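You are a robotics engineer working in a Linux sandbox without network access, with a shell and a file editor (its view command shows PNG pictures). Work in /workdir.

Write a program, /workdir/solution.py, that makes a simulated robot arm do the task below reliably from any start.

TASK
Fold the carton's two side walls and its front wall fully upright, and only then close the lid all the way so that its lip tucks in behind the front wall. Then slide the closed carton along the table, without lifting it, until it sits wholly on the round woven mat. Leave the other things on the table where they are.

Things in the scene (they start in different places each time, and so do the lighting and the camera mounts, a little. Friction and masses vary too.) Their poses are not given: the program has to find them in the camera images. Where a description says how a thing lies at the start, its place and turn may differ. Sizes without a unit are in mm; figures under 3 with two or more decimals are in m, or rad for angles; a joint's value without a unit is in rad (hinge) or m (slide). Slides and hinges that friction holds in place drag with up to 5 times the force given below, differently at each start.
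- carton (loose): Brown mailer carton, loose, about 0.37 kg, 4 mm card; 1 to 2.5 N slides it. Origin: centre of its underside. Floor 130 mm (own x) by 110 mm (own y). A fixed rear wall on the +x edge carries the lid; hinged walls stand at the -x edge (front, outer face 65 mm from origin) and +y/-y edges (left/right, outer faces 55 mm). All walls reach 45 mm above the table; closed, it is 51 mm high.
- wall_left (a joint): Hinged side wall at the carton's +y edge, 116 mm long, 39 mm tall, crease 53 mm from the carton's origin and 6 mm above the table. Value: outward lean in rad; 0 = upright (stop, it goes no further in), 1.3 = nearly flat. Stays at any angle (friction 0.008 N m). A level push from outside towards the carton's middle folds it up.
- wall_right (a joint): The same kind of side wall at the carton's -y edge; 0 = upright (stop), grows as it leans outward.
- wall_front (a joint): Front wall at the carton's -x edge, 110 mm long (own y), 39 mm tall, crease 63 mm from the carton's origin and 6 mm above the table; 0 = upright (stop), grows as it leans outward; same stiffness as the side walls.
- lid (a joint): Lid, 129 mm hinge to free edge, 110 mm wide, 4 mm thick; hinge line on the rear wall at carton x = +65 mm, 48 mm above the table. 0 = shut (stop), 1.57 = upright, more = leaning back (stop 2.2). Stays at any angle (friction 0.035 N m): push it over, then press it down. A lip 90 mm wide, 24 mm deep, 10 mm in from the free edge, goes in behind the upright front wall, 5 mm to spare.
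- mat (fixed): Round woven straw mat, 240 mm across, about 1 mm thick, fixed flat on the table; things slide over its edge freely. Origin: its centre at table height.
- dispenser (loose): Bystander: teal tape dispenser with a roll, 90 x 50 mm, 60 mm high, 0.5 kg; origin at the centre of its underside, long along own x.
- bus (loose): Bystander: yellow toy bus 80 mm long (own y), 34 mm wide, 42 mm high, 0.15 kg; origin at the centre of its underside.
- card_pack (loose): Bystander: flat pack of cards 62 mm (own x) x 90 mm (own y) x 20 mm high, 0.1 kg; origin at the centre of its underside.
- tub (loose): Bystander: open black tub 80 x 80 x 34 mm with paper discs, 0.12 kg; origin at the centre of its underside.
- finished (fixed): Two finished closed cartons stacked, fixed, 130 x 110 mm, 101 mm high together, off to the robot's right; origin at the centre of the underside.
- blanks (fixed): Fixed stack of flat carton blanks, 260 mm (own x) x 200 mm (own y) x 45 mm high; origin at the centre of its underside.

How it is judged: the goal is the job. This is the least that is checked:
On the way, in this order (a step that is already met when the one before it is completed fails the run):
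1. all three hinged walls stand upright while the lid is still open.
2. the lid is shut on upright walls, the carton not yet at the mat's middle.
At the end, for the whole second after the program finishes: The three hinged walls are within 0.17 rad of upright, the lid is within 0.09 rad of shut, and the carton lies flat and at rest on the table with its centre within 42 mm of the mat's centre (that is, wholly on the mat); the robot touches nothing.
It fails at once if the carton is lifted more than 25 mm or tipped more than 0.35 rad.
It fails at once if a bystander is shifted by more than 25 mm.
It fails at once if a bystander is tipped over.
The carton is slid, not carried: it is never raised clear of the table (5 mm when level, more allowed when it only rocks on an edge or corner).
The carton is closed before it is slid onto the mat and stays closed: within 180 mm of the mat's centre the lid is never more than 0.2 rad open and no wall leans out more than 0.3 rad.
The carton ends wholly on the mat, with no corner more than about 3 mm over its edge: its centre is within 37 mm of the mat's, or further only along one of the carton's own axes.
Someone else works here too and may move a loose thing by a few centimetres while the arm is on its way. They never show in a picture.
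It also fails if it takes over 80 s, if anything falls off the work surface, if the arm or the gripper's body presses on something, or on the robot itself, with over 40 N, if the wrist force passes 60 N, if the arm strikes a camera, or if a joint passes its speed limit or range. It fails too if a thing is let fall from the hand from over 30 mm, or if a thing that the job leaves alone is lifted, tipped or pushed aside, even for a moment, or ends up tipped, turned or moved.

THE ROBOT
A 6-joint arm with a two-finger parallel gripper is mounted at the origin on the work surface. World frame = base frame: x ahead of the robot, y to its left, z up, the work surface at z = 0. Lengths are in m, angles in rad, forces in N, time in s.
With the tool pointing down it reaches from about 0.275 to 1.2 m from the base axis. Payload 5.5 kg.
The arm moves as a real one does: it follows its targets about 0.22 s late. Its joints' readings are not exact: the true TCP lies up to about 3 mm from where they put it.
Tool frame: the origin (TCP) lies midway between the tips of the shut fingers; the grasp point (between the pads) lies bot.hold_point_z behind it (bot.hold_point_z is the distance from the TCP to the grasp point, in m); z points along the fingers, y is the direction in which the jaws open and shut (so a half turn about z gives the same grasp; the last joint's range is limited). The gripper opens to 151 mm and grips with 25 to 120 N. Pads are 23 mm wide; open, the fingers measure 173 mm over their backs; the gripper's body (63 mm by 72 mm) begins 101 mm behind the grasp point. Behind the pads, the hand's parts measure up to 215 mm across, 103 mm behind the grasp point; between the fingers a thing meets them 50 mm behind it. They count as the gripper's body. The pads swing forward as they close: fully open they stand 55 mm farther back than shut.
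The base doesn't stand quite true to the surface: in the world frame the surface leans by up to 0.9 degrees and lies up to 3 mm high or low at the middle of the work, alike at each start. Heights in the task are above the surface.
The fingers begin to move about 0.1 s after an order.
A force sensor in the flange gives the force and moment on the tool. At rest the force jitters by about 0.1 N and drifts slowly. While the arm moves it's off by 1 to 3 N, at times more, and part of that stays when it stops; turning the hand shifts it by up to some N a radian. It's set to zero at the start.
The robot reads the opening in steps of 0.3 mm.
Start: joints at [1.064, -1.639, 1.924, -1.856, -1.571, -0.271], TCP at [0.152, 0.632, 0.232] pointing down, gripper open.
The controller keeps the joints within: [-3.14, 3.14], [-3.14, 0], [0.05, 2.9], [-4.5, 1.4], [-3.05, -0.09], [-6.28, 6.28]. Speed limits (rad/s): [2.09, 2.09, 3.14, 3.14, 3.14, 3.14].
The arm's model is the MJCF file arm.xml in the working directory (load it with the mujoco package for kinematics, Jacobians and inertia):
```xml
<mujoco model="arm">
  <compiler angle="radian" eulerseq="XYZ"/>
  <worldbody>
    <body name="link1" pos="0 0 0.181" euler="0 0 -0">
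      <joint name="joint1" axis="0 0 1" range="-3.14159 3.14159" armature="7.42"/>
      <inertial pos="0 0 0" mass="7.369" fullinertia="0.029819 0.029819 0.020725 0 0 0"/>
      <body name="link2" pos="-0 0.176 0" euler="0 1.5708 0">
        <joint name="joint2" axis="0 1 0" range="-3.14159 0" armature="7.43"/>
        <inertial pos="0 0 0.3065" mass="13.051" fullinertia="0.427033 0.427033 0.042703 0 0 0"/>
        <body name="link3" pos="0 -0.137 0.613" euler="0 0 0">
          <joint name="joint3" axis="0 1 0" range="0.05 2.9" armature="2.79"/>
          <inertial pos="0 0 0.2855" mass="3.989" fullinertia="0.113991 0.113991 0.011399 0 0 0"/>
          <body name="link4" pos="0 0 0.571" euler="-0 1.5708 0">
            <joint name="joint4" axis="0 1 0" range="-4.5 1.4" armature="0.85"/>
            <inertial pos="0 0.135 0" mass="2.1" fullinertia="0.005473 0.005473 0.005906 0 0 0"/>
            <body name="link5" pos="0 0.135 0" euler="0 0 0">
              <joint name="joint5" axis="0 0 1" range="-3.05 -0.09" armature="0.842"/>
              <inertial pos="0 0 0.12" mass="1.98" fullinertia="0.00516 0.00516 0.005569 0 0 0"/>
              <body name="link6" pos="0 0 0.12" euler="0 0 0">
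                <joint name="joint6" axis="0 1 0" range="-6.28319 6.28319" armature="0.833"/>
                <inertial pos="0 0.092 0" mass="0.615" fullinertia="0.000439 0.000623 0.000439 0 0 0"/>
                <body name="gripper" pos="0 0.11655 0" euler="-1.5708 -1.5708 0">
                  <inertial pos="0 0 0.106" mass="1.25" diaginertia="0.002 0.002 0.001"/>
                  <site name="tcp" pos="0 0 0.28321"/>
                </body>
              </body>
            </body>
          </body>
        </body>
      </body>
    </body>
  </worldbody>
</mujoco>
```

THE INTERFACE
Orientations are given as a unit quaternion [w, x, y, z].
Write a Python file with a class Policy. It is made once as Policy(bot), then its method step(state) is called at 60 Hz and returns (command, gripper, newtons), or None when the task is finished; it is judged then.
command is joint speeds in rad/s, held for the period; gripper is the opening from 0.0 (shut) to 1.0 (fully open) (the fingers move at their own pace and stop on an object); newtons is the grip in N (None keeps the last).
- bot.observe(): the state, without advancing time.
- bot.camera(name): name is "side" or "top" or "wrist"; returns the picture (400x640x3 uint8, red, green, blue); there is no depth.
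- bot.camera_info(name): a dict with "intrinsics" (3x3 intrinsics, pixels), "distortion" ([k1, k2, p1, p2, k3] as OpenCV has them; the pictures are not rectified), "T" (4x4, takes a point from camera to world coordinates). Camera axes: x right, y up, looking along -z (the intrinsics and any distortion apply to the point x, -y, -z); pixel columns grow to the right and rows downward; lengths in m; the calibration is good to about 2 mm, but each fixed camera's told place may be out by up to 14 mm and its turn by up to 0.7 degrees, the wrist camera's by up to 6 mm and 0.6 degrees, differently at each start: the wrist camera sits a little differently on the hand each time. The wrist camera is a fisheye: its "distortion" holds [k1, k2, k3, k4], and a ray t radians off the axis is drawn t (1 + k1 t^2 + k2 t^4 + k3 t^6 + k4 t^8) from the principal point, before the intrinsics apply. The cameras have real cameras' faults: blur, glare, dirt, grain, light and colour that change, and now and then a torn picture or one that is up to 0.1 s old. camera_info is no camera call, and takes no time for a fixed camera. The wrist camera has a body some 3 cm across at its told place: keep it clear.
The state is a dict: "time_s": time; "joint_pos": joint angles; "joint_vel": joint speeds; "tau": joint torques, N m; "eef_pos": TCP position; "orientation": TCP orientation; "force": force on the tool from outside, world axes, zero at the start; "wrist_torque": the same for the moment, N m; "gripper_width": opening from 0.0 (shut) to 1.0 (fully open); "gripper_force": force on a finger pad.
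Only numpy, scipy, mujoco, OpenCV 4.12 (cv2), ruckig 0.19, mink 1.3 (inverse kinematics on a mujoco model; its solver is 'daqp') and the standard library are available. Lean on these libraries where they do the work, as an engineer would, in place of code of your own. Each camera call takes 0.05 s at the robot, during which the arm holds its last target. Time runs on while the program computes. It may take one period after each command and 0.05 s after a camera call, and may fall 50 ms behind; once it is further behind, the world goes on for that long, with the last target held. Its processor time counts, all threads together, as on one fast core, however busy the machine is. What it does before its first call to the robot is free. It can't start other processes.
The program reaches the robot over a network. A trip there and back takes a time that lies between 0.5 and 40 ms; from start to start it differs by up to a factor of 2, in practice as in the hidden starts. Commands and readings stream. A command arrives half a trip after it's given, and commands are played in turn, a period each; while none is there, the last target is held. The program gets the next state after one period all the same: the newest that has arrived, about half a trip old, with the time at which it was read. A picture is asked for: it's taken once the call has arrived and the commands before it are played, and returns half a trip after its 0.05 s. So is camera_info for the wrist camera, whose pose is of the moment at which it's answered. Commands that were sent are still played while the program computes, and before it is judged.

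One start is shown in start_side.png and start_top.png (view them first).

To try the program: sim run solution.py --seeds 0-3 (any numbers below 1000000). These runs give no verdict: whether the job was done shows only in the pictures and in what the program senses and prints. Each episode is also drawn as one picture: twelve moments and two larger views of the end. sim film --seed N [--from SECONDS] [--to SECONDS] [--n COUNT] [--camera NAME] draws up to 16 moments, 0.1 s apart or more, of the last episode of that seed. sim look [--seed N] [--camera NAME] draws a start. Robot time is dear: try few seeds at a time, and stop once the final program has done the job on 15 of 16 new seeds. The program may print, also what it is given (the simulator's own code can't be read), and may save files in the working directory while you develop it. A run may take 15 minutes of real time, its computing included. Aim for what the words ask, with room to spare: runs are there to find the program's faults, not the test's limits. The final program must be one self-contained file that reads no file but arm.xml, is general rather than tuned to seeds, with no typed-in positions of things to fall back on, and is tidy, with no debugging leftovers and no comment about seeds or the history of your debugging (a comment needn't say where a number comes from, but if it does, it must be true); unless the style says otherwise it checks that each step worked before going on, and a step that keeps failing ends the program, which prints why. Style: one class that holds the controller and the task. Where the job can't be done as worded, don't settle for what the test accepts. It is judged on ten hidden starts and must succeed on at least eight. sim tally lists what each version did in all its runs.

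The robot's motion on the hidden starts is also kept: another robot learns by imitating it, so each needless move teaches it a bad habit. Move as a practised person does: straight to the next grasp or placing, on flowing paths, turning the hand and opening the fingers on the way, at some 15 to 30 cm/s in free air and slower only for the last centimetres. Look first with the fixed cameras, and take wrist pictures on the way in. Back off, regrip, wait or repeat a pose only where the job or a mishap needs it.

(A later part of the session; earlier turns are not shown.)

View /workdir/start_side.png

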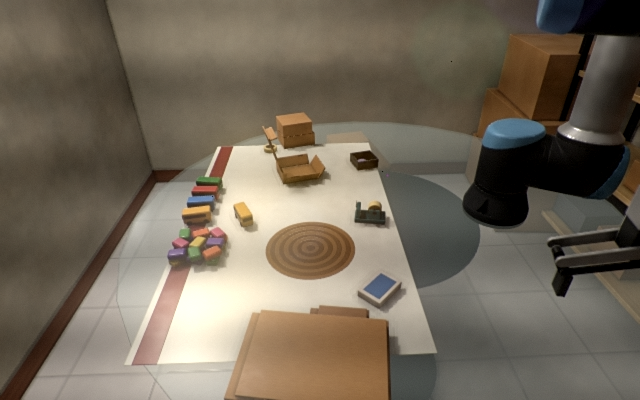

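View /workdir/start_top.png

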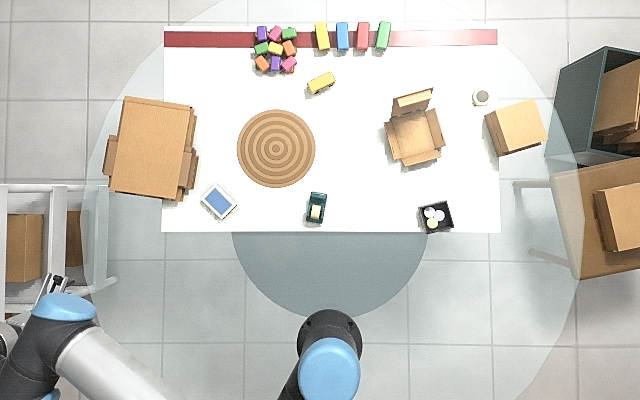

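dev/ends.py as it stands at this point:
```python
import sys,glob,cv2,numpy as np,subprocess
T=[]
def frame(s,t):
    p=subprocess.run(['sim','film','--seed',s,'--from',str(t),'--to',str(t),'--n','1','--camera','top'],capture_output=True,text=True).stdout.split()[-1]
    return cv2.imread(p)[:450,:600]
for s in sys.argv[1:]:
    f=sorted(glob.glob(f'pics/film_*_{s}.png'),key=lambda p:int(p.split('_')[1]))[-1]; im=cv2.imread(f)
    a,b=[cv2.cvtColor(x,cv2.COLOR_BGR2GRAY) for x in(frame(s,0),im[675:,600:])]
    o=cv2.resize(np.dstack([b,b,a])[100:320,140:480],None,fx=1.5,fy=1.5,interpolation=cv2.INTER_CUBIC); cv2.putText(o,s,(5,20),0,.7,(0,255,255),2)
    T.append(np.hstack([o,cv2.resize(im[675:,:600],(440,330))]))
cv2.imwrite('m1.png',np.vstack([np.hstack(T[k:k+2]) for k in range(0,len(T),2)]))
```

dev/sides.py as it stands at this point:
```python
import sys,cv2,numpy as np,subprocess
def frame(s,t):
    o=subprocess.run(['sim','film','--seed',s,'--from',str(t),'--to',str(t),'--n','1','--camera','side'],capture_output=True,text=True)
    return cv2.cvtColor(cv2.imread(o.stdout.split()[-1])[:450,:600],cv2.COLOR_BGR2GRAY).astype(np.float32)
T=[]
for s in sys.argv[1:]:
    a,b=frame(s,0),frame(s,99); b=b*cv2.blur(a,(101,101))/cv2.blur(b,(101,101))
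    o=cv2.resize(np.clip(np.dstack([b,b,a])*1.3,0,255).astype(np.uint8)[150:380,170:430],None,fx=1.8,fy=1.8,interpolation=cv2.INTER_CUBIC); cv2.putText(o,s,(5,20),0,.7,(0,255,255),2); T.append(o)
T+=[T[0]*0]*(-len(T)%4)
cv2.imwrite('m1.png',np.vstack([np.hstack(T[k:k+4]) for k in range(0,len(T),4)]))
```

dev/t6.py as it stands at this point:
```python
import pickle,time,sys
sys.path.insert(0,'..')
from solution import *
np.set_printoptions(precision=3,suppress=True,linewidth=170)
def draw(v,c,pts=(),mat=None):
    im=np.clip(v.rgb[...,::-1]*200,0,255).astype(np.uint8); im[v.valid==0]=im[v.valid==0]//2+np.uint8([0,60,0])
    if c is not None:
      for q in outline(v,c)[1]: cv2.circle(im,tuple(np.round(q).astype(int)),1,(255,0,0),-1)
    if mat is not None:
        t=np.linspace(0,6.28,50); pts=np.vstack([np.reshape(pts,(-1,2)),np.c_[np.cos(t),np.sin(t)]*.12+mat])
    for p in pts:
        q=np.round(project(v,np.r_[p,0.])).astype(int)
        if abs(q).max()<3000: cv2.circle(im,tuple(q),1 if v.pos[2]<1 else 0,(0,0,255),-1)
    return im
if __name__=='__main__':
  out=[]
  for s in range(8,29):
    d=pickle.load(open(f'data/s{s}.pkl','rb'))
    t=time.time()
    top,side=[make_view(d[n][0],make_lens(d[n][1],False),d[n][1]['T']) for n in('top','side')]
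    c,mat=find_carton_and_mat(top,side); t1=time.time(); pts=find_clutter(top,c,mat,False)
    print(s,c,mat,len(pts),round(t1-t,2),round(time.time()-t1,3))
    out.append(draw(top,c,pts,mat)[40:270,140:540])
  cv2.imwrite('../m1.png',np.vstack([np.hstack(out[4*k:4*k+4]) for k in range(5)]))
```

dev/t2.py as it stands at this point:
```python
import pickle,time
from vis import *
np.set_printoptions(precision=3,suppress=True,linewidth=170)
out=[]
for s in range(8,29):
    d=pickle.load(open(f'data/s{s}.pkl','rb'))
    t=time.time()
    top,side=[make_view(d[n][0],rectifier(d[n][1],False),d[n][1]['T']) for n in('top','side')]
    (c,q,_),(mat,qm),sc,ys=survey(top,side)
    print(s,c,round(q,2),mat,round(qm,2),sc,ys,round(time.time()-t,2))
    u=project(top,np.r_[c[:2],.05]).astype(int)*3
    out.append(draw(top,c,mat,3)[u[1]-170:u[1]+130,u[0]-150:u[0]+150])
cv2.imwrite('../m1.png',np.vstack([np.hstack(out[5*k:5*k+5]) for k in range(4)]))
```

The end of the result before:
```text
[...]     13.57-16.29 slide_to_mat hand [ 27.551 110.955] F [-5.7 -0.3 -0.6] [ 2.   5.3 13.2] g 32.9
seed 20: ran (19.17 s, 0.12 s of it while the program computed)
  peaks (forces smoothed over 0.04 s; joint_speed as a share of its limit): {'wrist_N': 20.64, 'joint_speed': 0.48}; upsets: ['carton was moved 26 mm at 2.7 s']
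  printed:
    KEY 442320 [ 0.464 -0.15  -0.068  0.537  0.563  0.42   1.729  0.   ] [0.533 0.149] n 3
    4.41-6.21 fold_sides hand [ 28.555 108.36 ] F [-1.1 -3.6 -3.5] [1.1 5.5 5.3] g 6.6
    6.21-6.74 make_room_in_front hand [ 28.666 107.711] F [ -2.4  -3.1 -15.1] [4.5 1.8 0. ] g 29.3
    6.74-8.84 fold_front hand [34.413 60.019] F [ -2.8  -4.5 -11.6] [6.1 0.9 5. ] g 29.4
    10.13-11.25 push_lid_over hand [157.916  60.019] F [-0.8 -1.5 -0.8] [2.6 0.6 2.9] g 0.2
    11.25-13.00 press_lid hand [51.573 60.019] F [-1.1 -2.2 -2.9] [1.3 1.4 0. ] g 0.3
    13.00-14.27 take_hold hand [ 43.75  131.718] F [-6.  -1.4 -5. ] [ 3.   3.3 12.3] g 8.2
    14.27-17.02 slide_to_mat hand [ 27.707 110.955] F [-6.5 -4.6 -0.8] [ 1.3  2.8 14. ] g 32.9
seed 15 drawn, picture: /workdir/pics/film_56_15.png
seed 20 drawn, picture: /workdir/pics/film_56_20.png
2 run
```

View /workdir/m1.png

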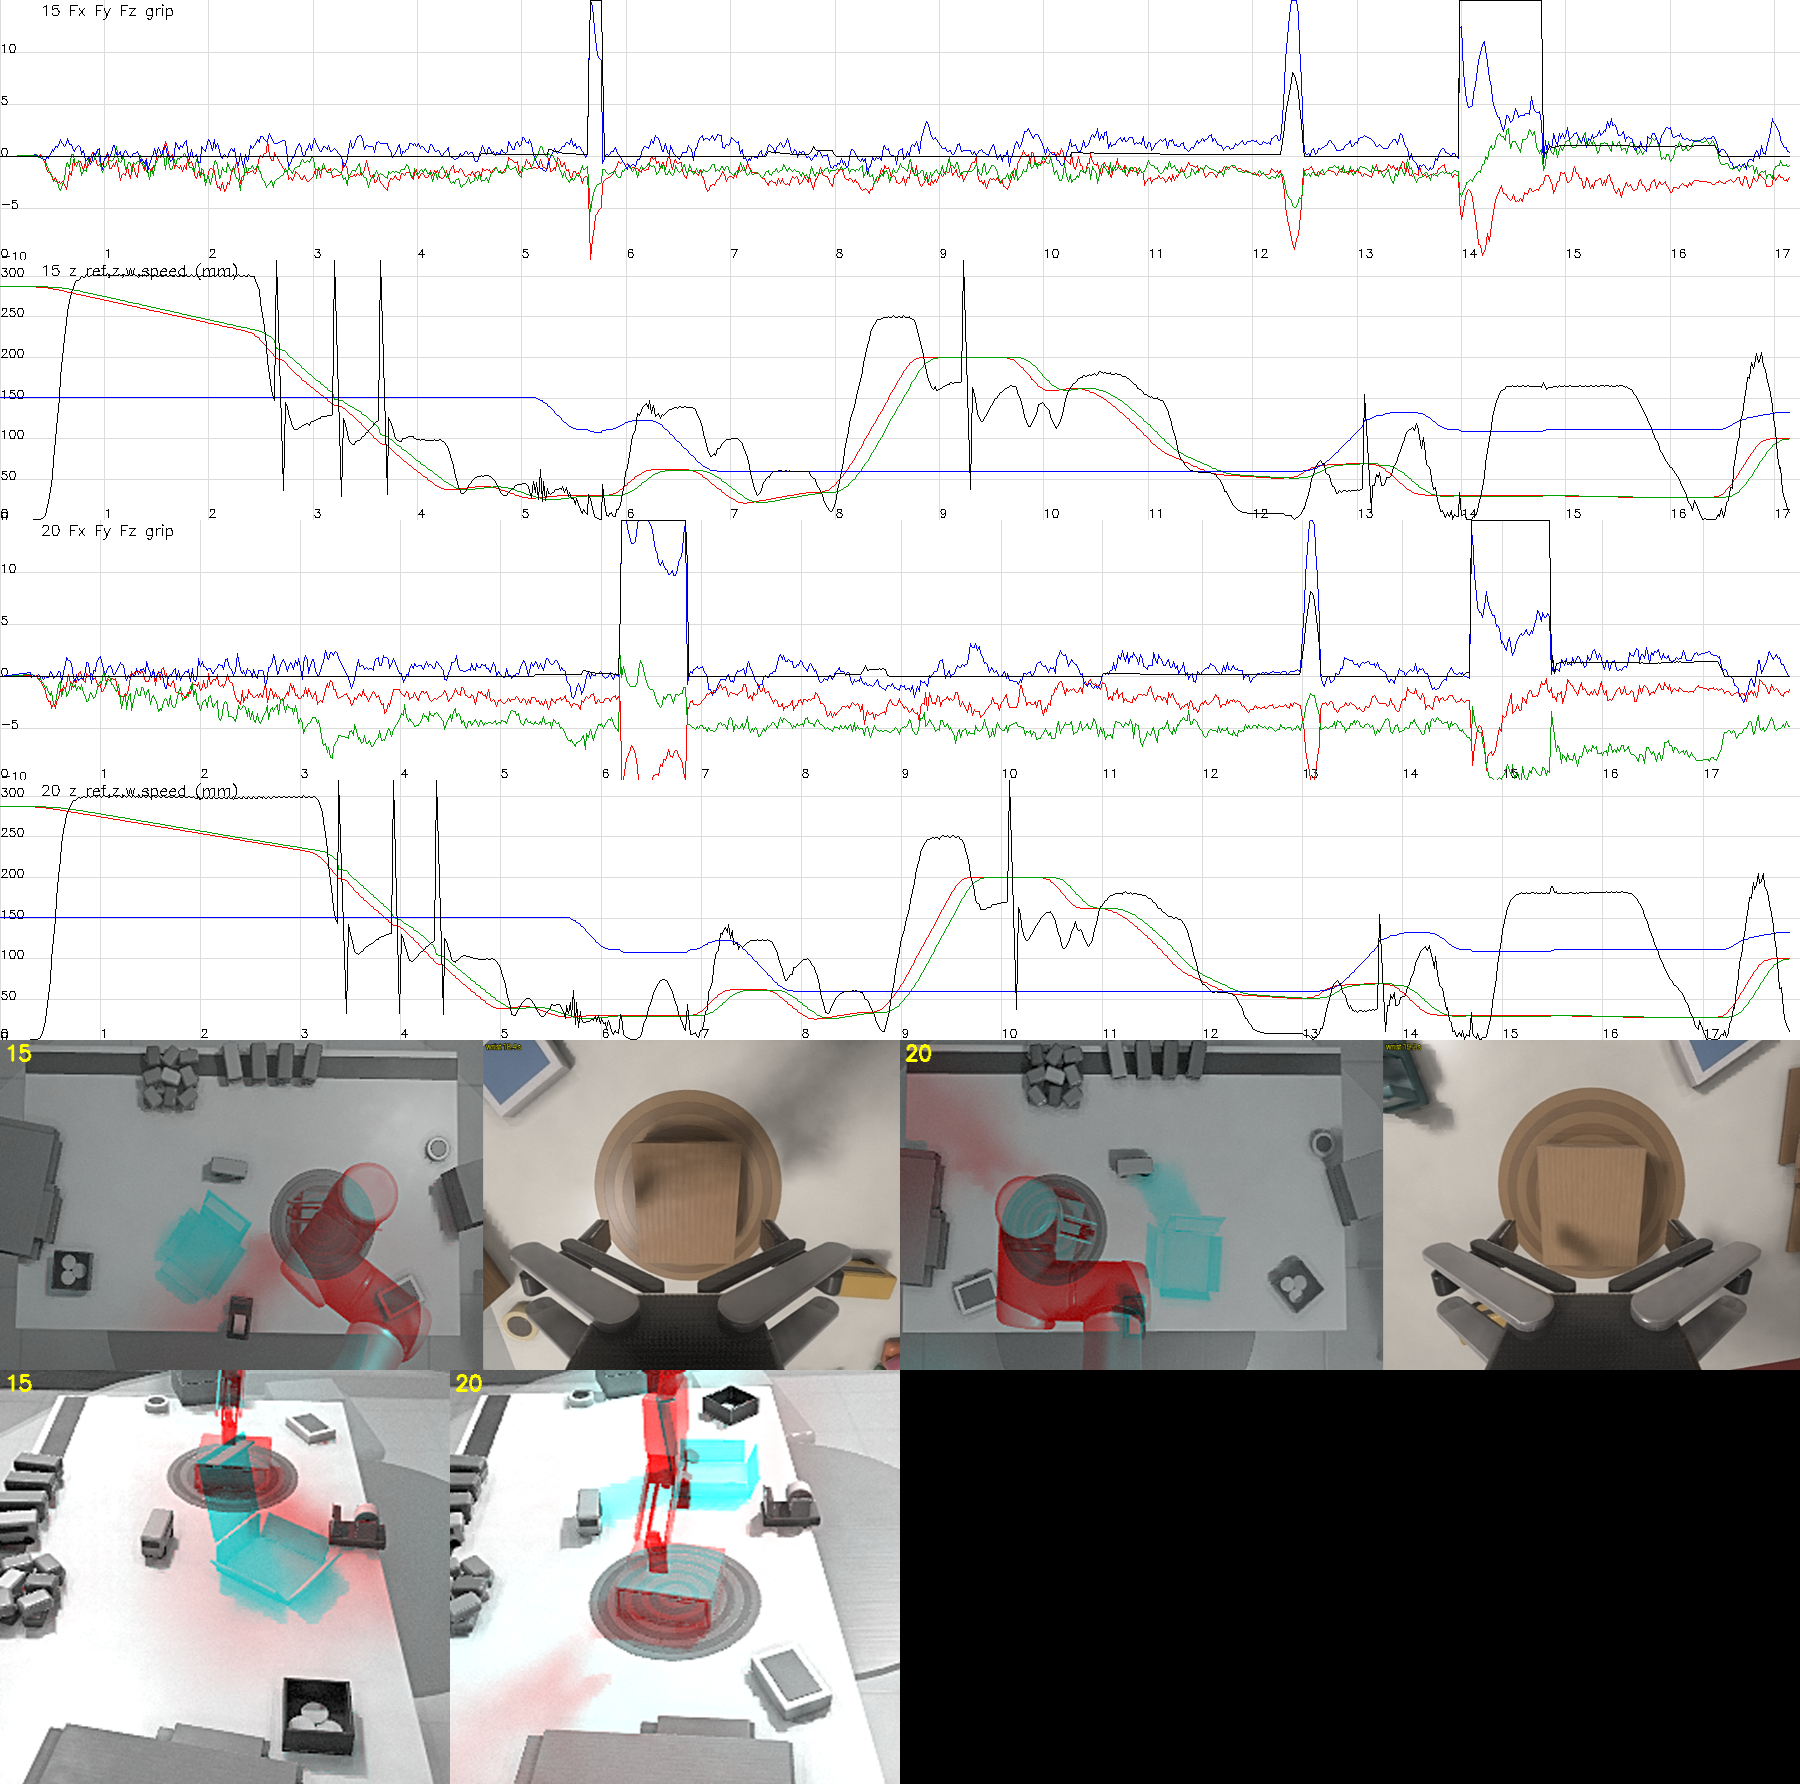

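```bash
cd /workdir; md5sum solution.py; sim run solution.py --seeds 200-207 | grep -v drawn; python dev/ends.py $(seq 200 207); cp m1.png m2.png; python dev/sides.py $(seq 200 207)
```

View /workdir/m2.png

View /workdir/m1.png

```text
6f03b5a50e177692c0bf6098244e963e  solution.py
seed 200: ran (18.24 s, 0.09 s of it while the program computed)
  peaks (forces smoothed over 0.04 s; joint_speed as a share of its limit): {'wrist_N': 21.24, 'joint_speed': 0.55}
seed 201: ran (17.57 s, 0.21 s of it while the program computed)
  peaks (forces smoothed over 0.04 s; joint_speed as a share of its limit): {'wrist_N': 16.92, 'joint_speed': 0.44}
seed 202: ran (17.94 s, 0.11 s of it while the program computed)
  peaks (forces smoothed over 0.04 s; joint_speed as a share of its limit): {'wrist_N': 17.25, 'joint_speed': 0.53}
seed 203: ran (18.18 s, 0.2 s of it while the program computed)
  peaks (forces smoothed over 0.04 s; joint_speed as a share of its limit): {'wrist_N': 16.22, 'joint_speed': 0.55}; upsets: ['carton was moved 23 mm at 2.2 s']
seed 204: ran (2.53 s, 0.53 s of it while the program computed)
  peaks (forces smoothed over 0.04 s; joint_speed as a share of its limit): {'wrist_N': 0.03, 'joint_speed': 0.0}
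  printed:
    Stopped: the carton and the mat were not found in the fixed cameras' pictures
seed 205: ran (18.65 s, 0.08 s of it while the program computed)
  peaks (forces smoothed over 0.04 s; joint_speed as a share of its limit): {'wrist_N': 16.57, 'joint_speed': 0.38}; upsets: ['carton was moved 21 mm at 2.6 s']
seed 206: ran (19.17 s, 0.08 s of it while the program computed)
  peaks (forces smoothed over 0.04 s; joint_speed as a share of its limit): {'wrist_N': 14.87, 'joint_speed': 0.41}; upsets: ['carton was moved 22 mm at 2.6 s']
seed 207: ran (18.06 s, 0.08 s of it while the program computed)
  peaks (forces smoothed over 0.04 s; joint_speed as a share of its limit): {'wrist_N': 17.37, 'joint_speed': 0.55}; upsets: ['carton was moved 16 mm at 1.8 s']
8 run
Traceback (most recent call last):
  File "/workdir/dev/ends.py", line 7, in <module>
    f=sorted(glob.glob(f'pics/film_*_{s}.png'),key=lambda p:int(p.split('_')[1]))[-1]; im=cv2.imread(f)
      ~~~~~~~~~~~~~~~~~~~~~~~~~~~~~~~~~~~~~~~~~~~~~~~~~~~~~~~~~~~~~~~~~~~~~~~~~~~^^^^
IndexError: list index out of range
```

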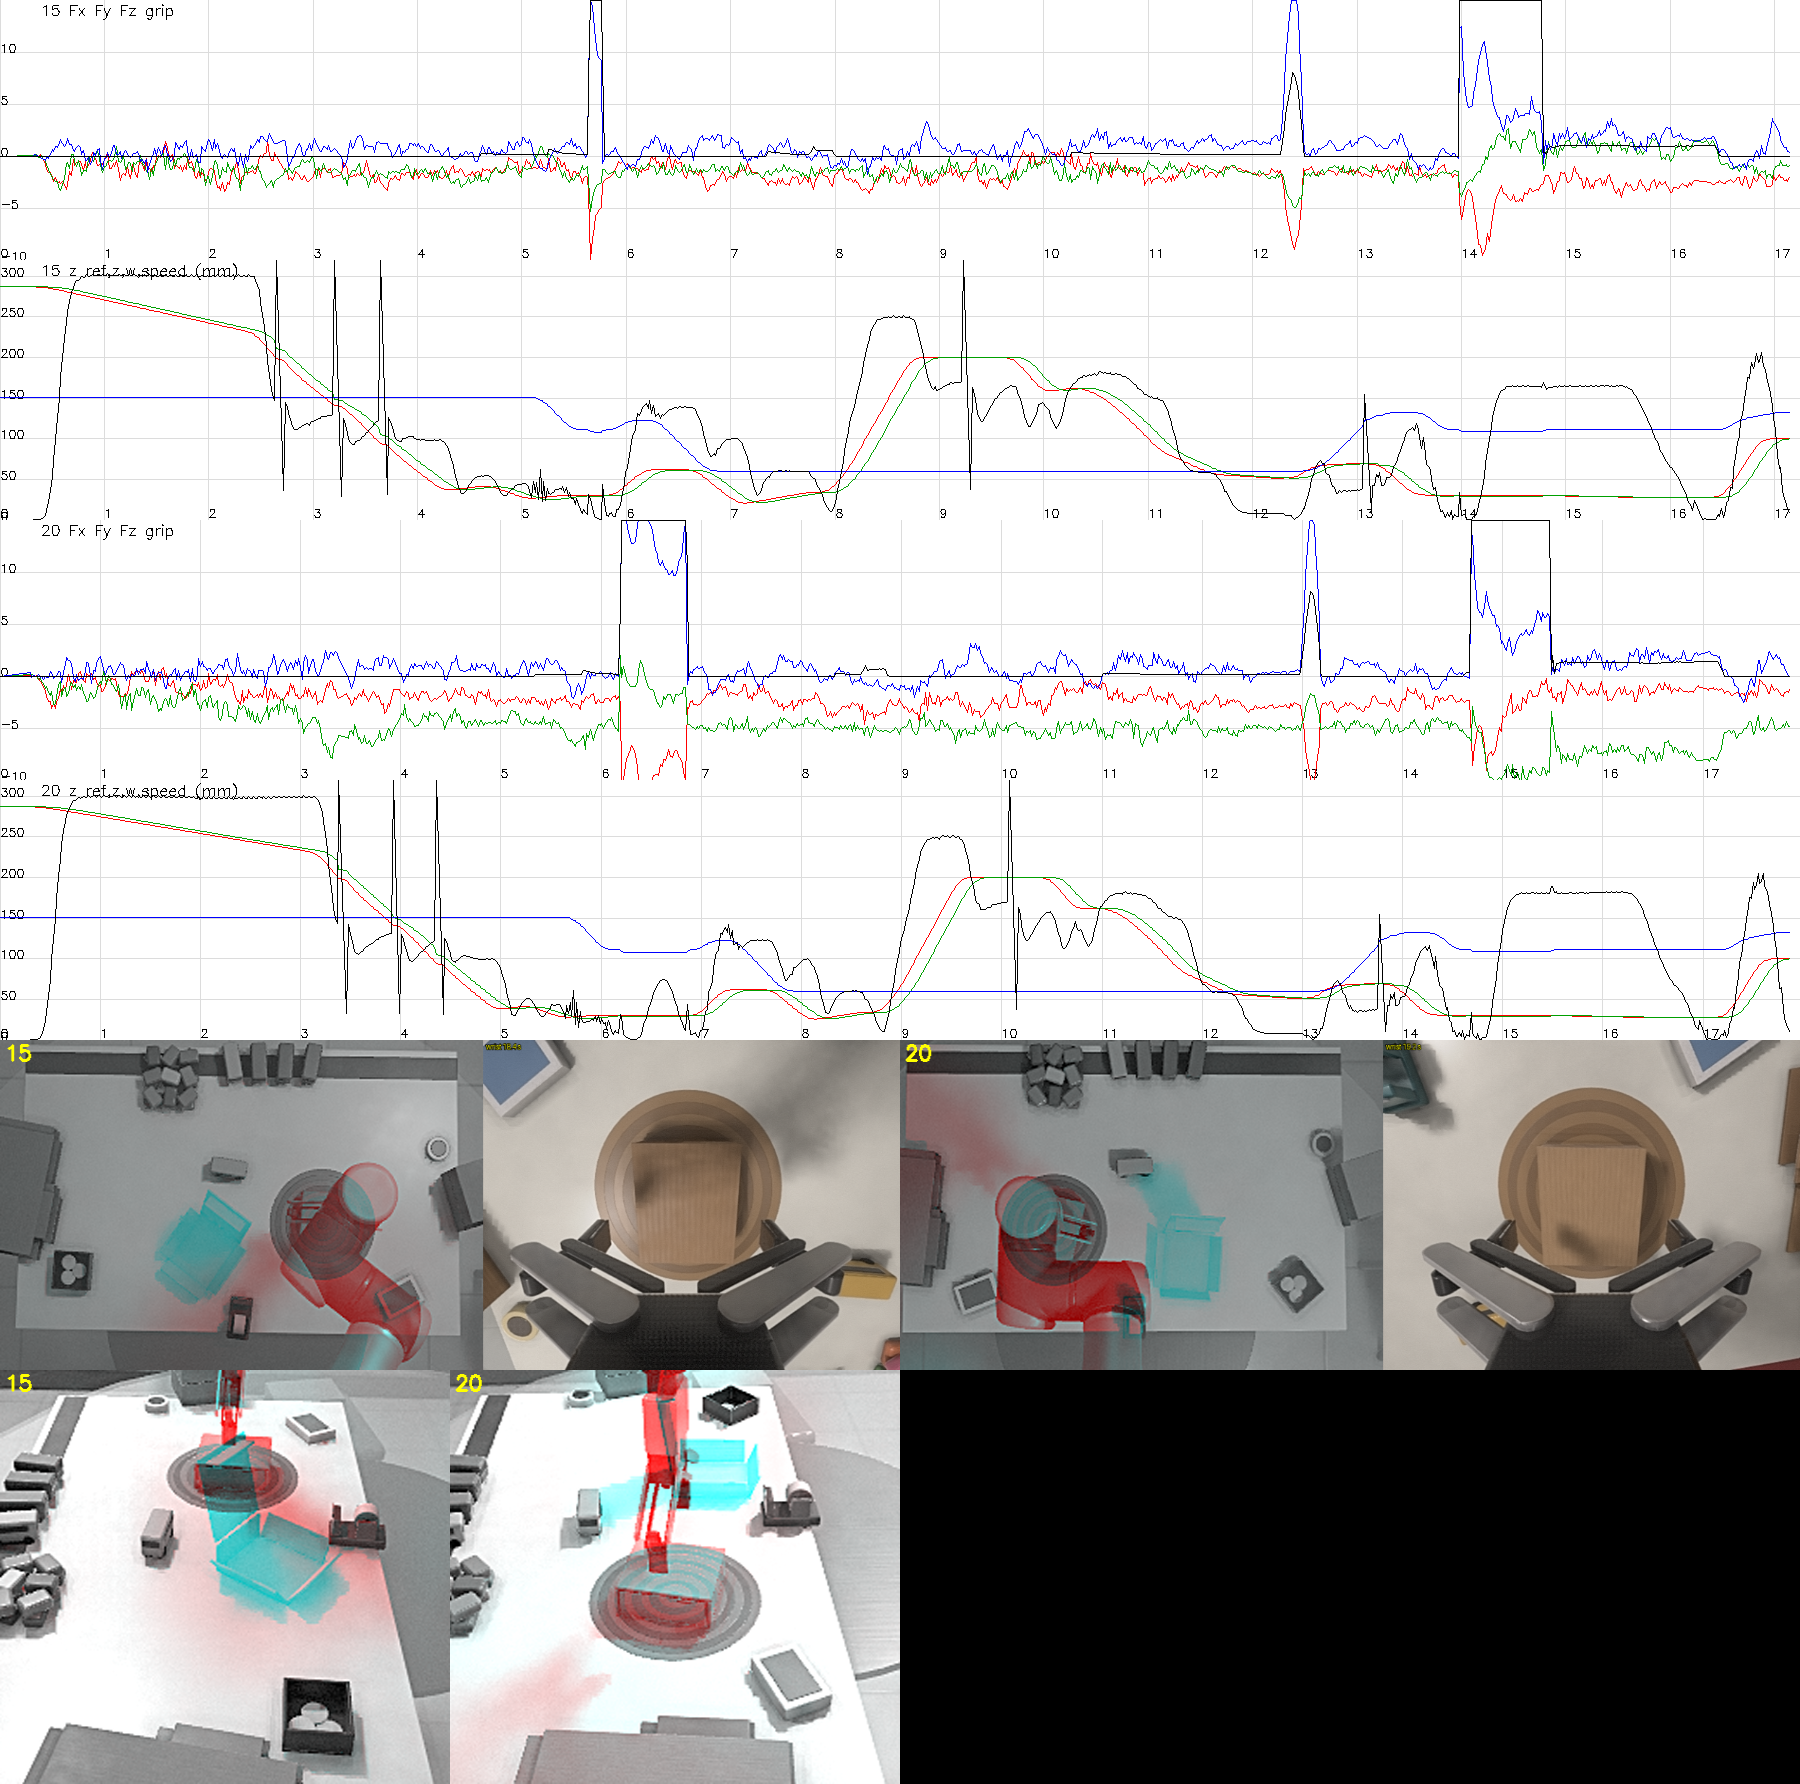

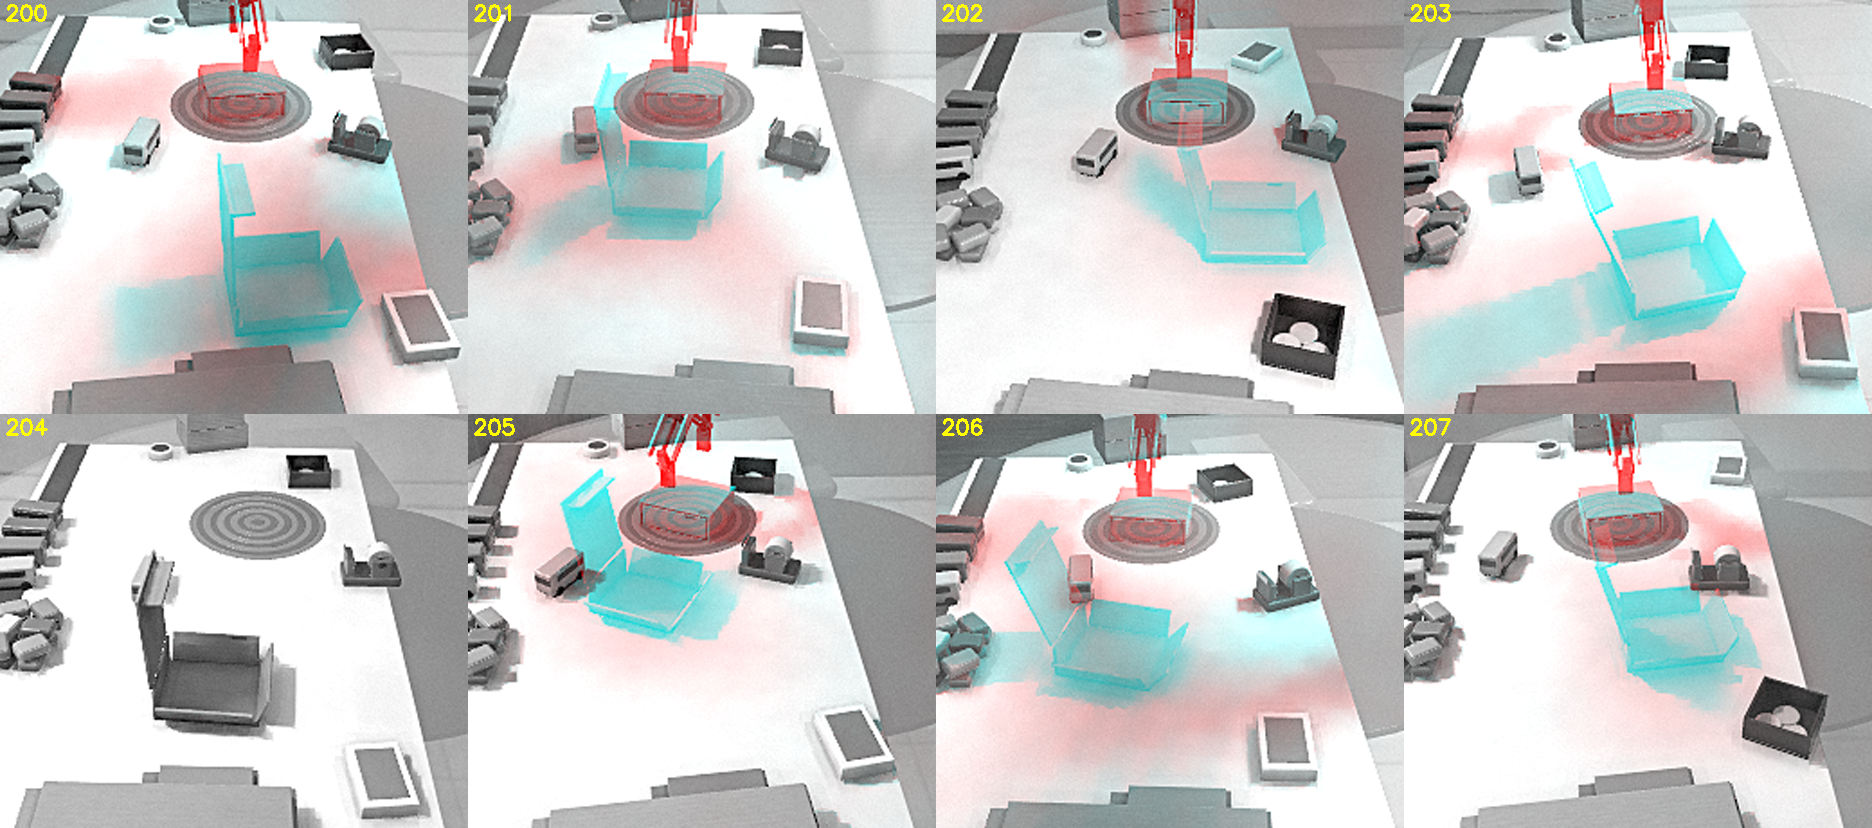

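```bash
cd /workdir; (for s in 204 $(seq 300 419); do for c in top side; do f=$(sim look --seed $s --camera $c | cut -d' ' -f2); mv $f dev/look/${c}_$s.png; done; done) ; cd dev; cat > t15.py <<'E'
from t6 import *
from multiprocessing import Pool
D=[pickle.load(open(f'data/s{s}.pkl','rb')) for s in range(8,29)]
info={}
for n in('top','side'):
    T=np.eye(4); T[:3,3]=np.mean([d[n][1]['T'][:3,3] for d in D],0); T[:3,:3]=Rotation.from_matrix([d[n][1]['T'][:3,:3] for d in D]).mean().as_matrix(); info[n]=dict(D[0][n][1],T=T)
def load(s): return [make_view(cv2.imread(f'look/{n}_{s}.png')[...,::-1].copy(),make_lens(info[n],False),info[n]['T']) for n in('top','side')]
def one(s):
    top,side=load(s); r=find_carton_and_mat(top,side)
    return s,r,top.card,(fit_carton(top,r[0],np.array([.03,.03,.4,.4,.4,.4,.4,1e-4]),(3,))[1] if r else 0)
if __name__=='__main__':
    R=Pool(4).map(one,[204,*range(300,420)]); bad=[]
    for s,r,card,m in R:
        if r is None or abs(wrap(r[0][2]))>.8 or m<.8: print(s,r,round(card,2),round(m,2)); bad.append((s,r))
    C=np.array([r[0] for s,r,_,_ in R if r]); print(C.min(0),C.max(0)); print('min dist',min(np.linalg.norm(r[0][:2]-r[1]) for s,r,_,_ in R if r))
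    out=[]
    for s,r in bad[:10]:
        top,side=load(s); im=draw(top,r[0] if r else None,(),r[1] if r else None)[40:270,140:540].copy(); cv2.putText(im,str(s),(5,20),0,.7,(0,255,255),2)
        out.append(np.hstack([im,cv2.applyColorMap(np.clip(top.warm*400+100,0,255).astype(np.uint8),cv2.COLORMAP_JET)[40:270,140:540]]))
    out+=[out[0]*0]*(len(out)%2); cv2.imwrite('../m1.png',np.vstack([np.hstack(out[k:k+2]) for k in range(0,len(out),2)]))
E
python t15.py
```

View /workdir/m1.png

```text
204 None 0.26 0
301 (array([ 0.484, -0.055,  0.733,  0.565,  0.425,  0.47 ,  2.036,  0.   ]), array([0.519, 0.154])) 0.25 0.74
320 None 0.14 0
342 (array([ 0.571,  0.07 , -0.484,  0.635,  0.575,  0.681,  2.09 ,  0.   ]), array([ 0.531, -0.117])) 0.29 0.65
357 None 0.16 0
375 None 0.16 0
377 (array([0.601, 0.038, 2.987, 0.668, 0.659, 0.041, 1.766, 0.   ]), array([ 0.517, -0.169])) 0.29 0.77
406 (array([ 0.524,  0.101, -0.133,  0.439,  0.582,  0.479,  2.326,  0.   ]), array([ 0.576, -0.126])) 0.26 0.72
411 None 0.2 0
[ 0.419 -0.311 -0.56   0.273  0.315  0.041  1.615 -0.   ] [0.656 0.323 2.987 0.85  0.953 0.807 2.326 0.   ]
min dist 0.19169087343955482
```

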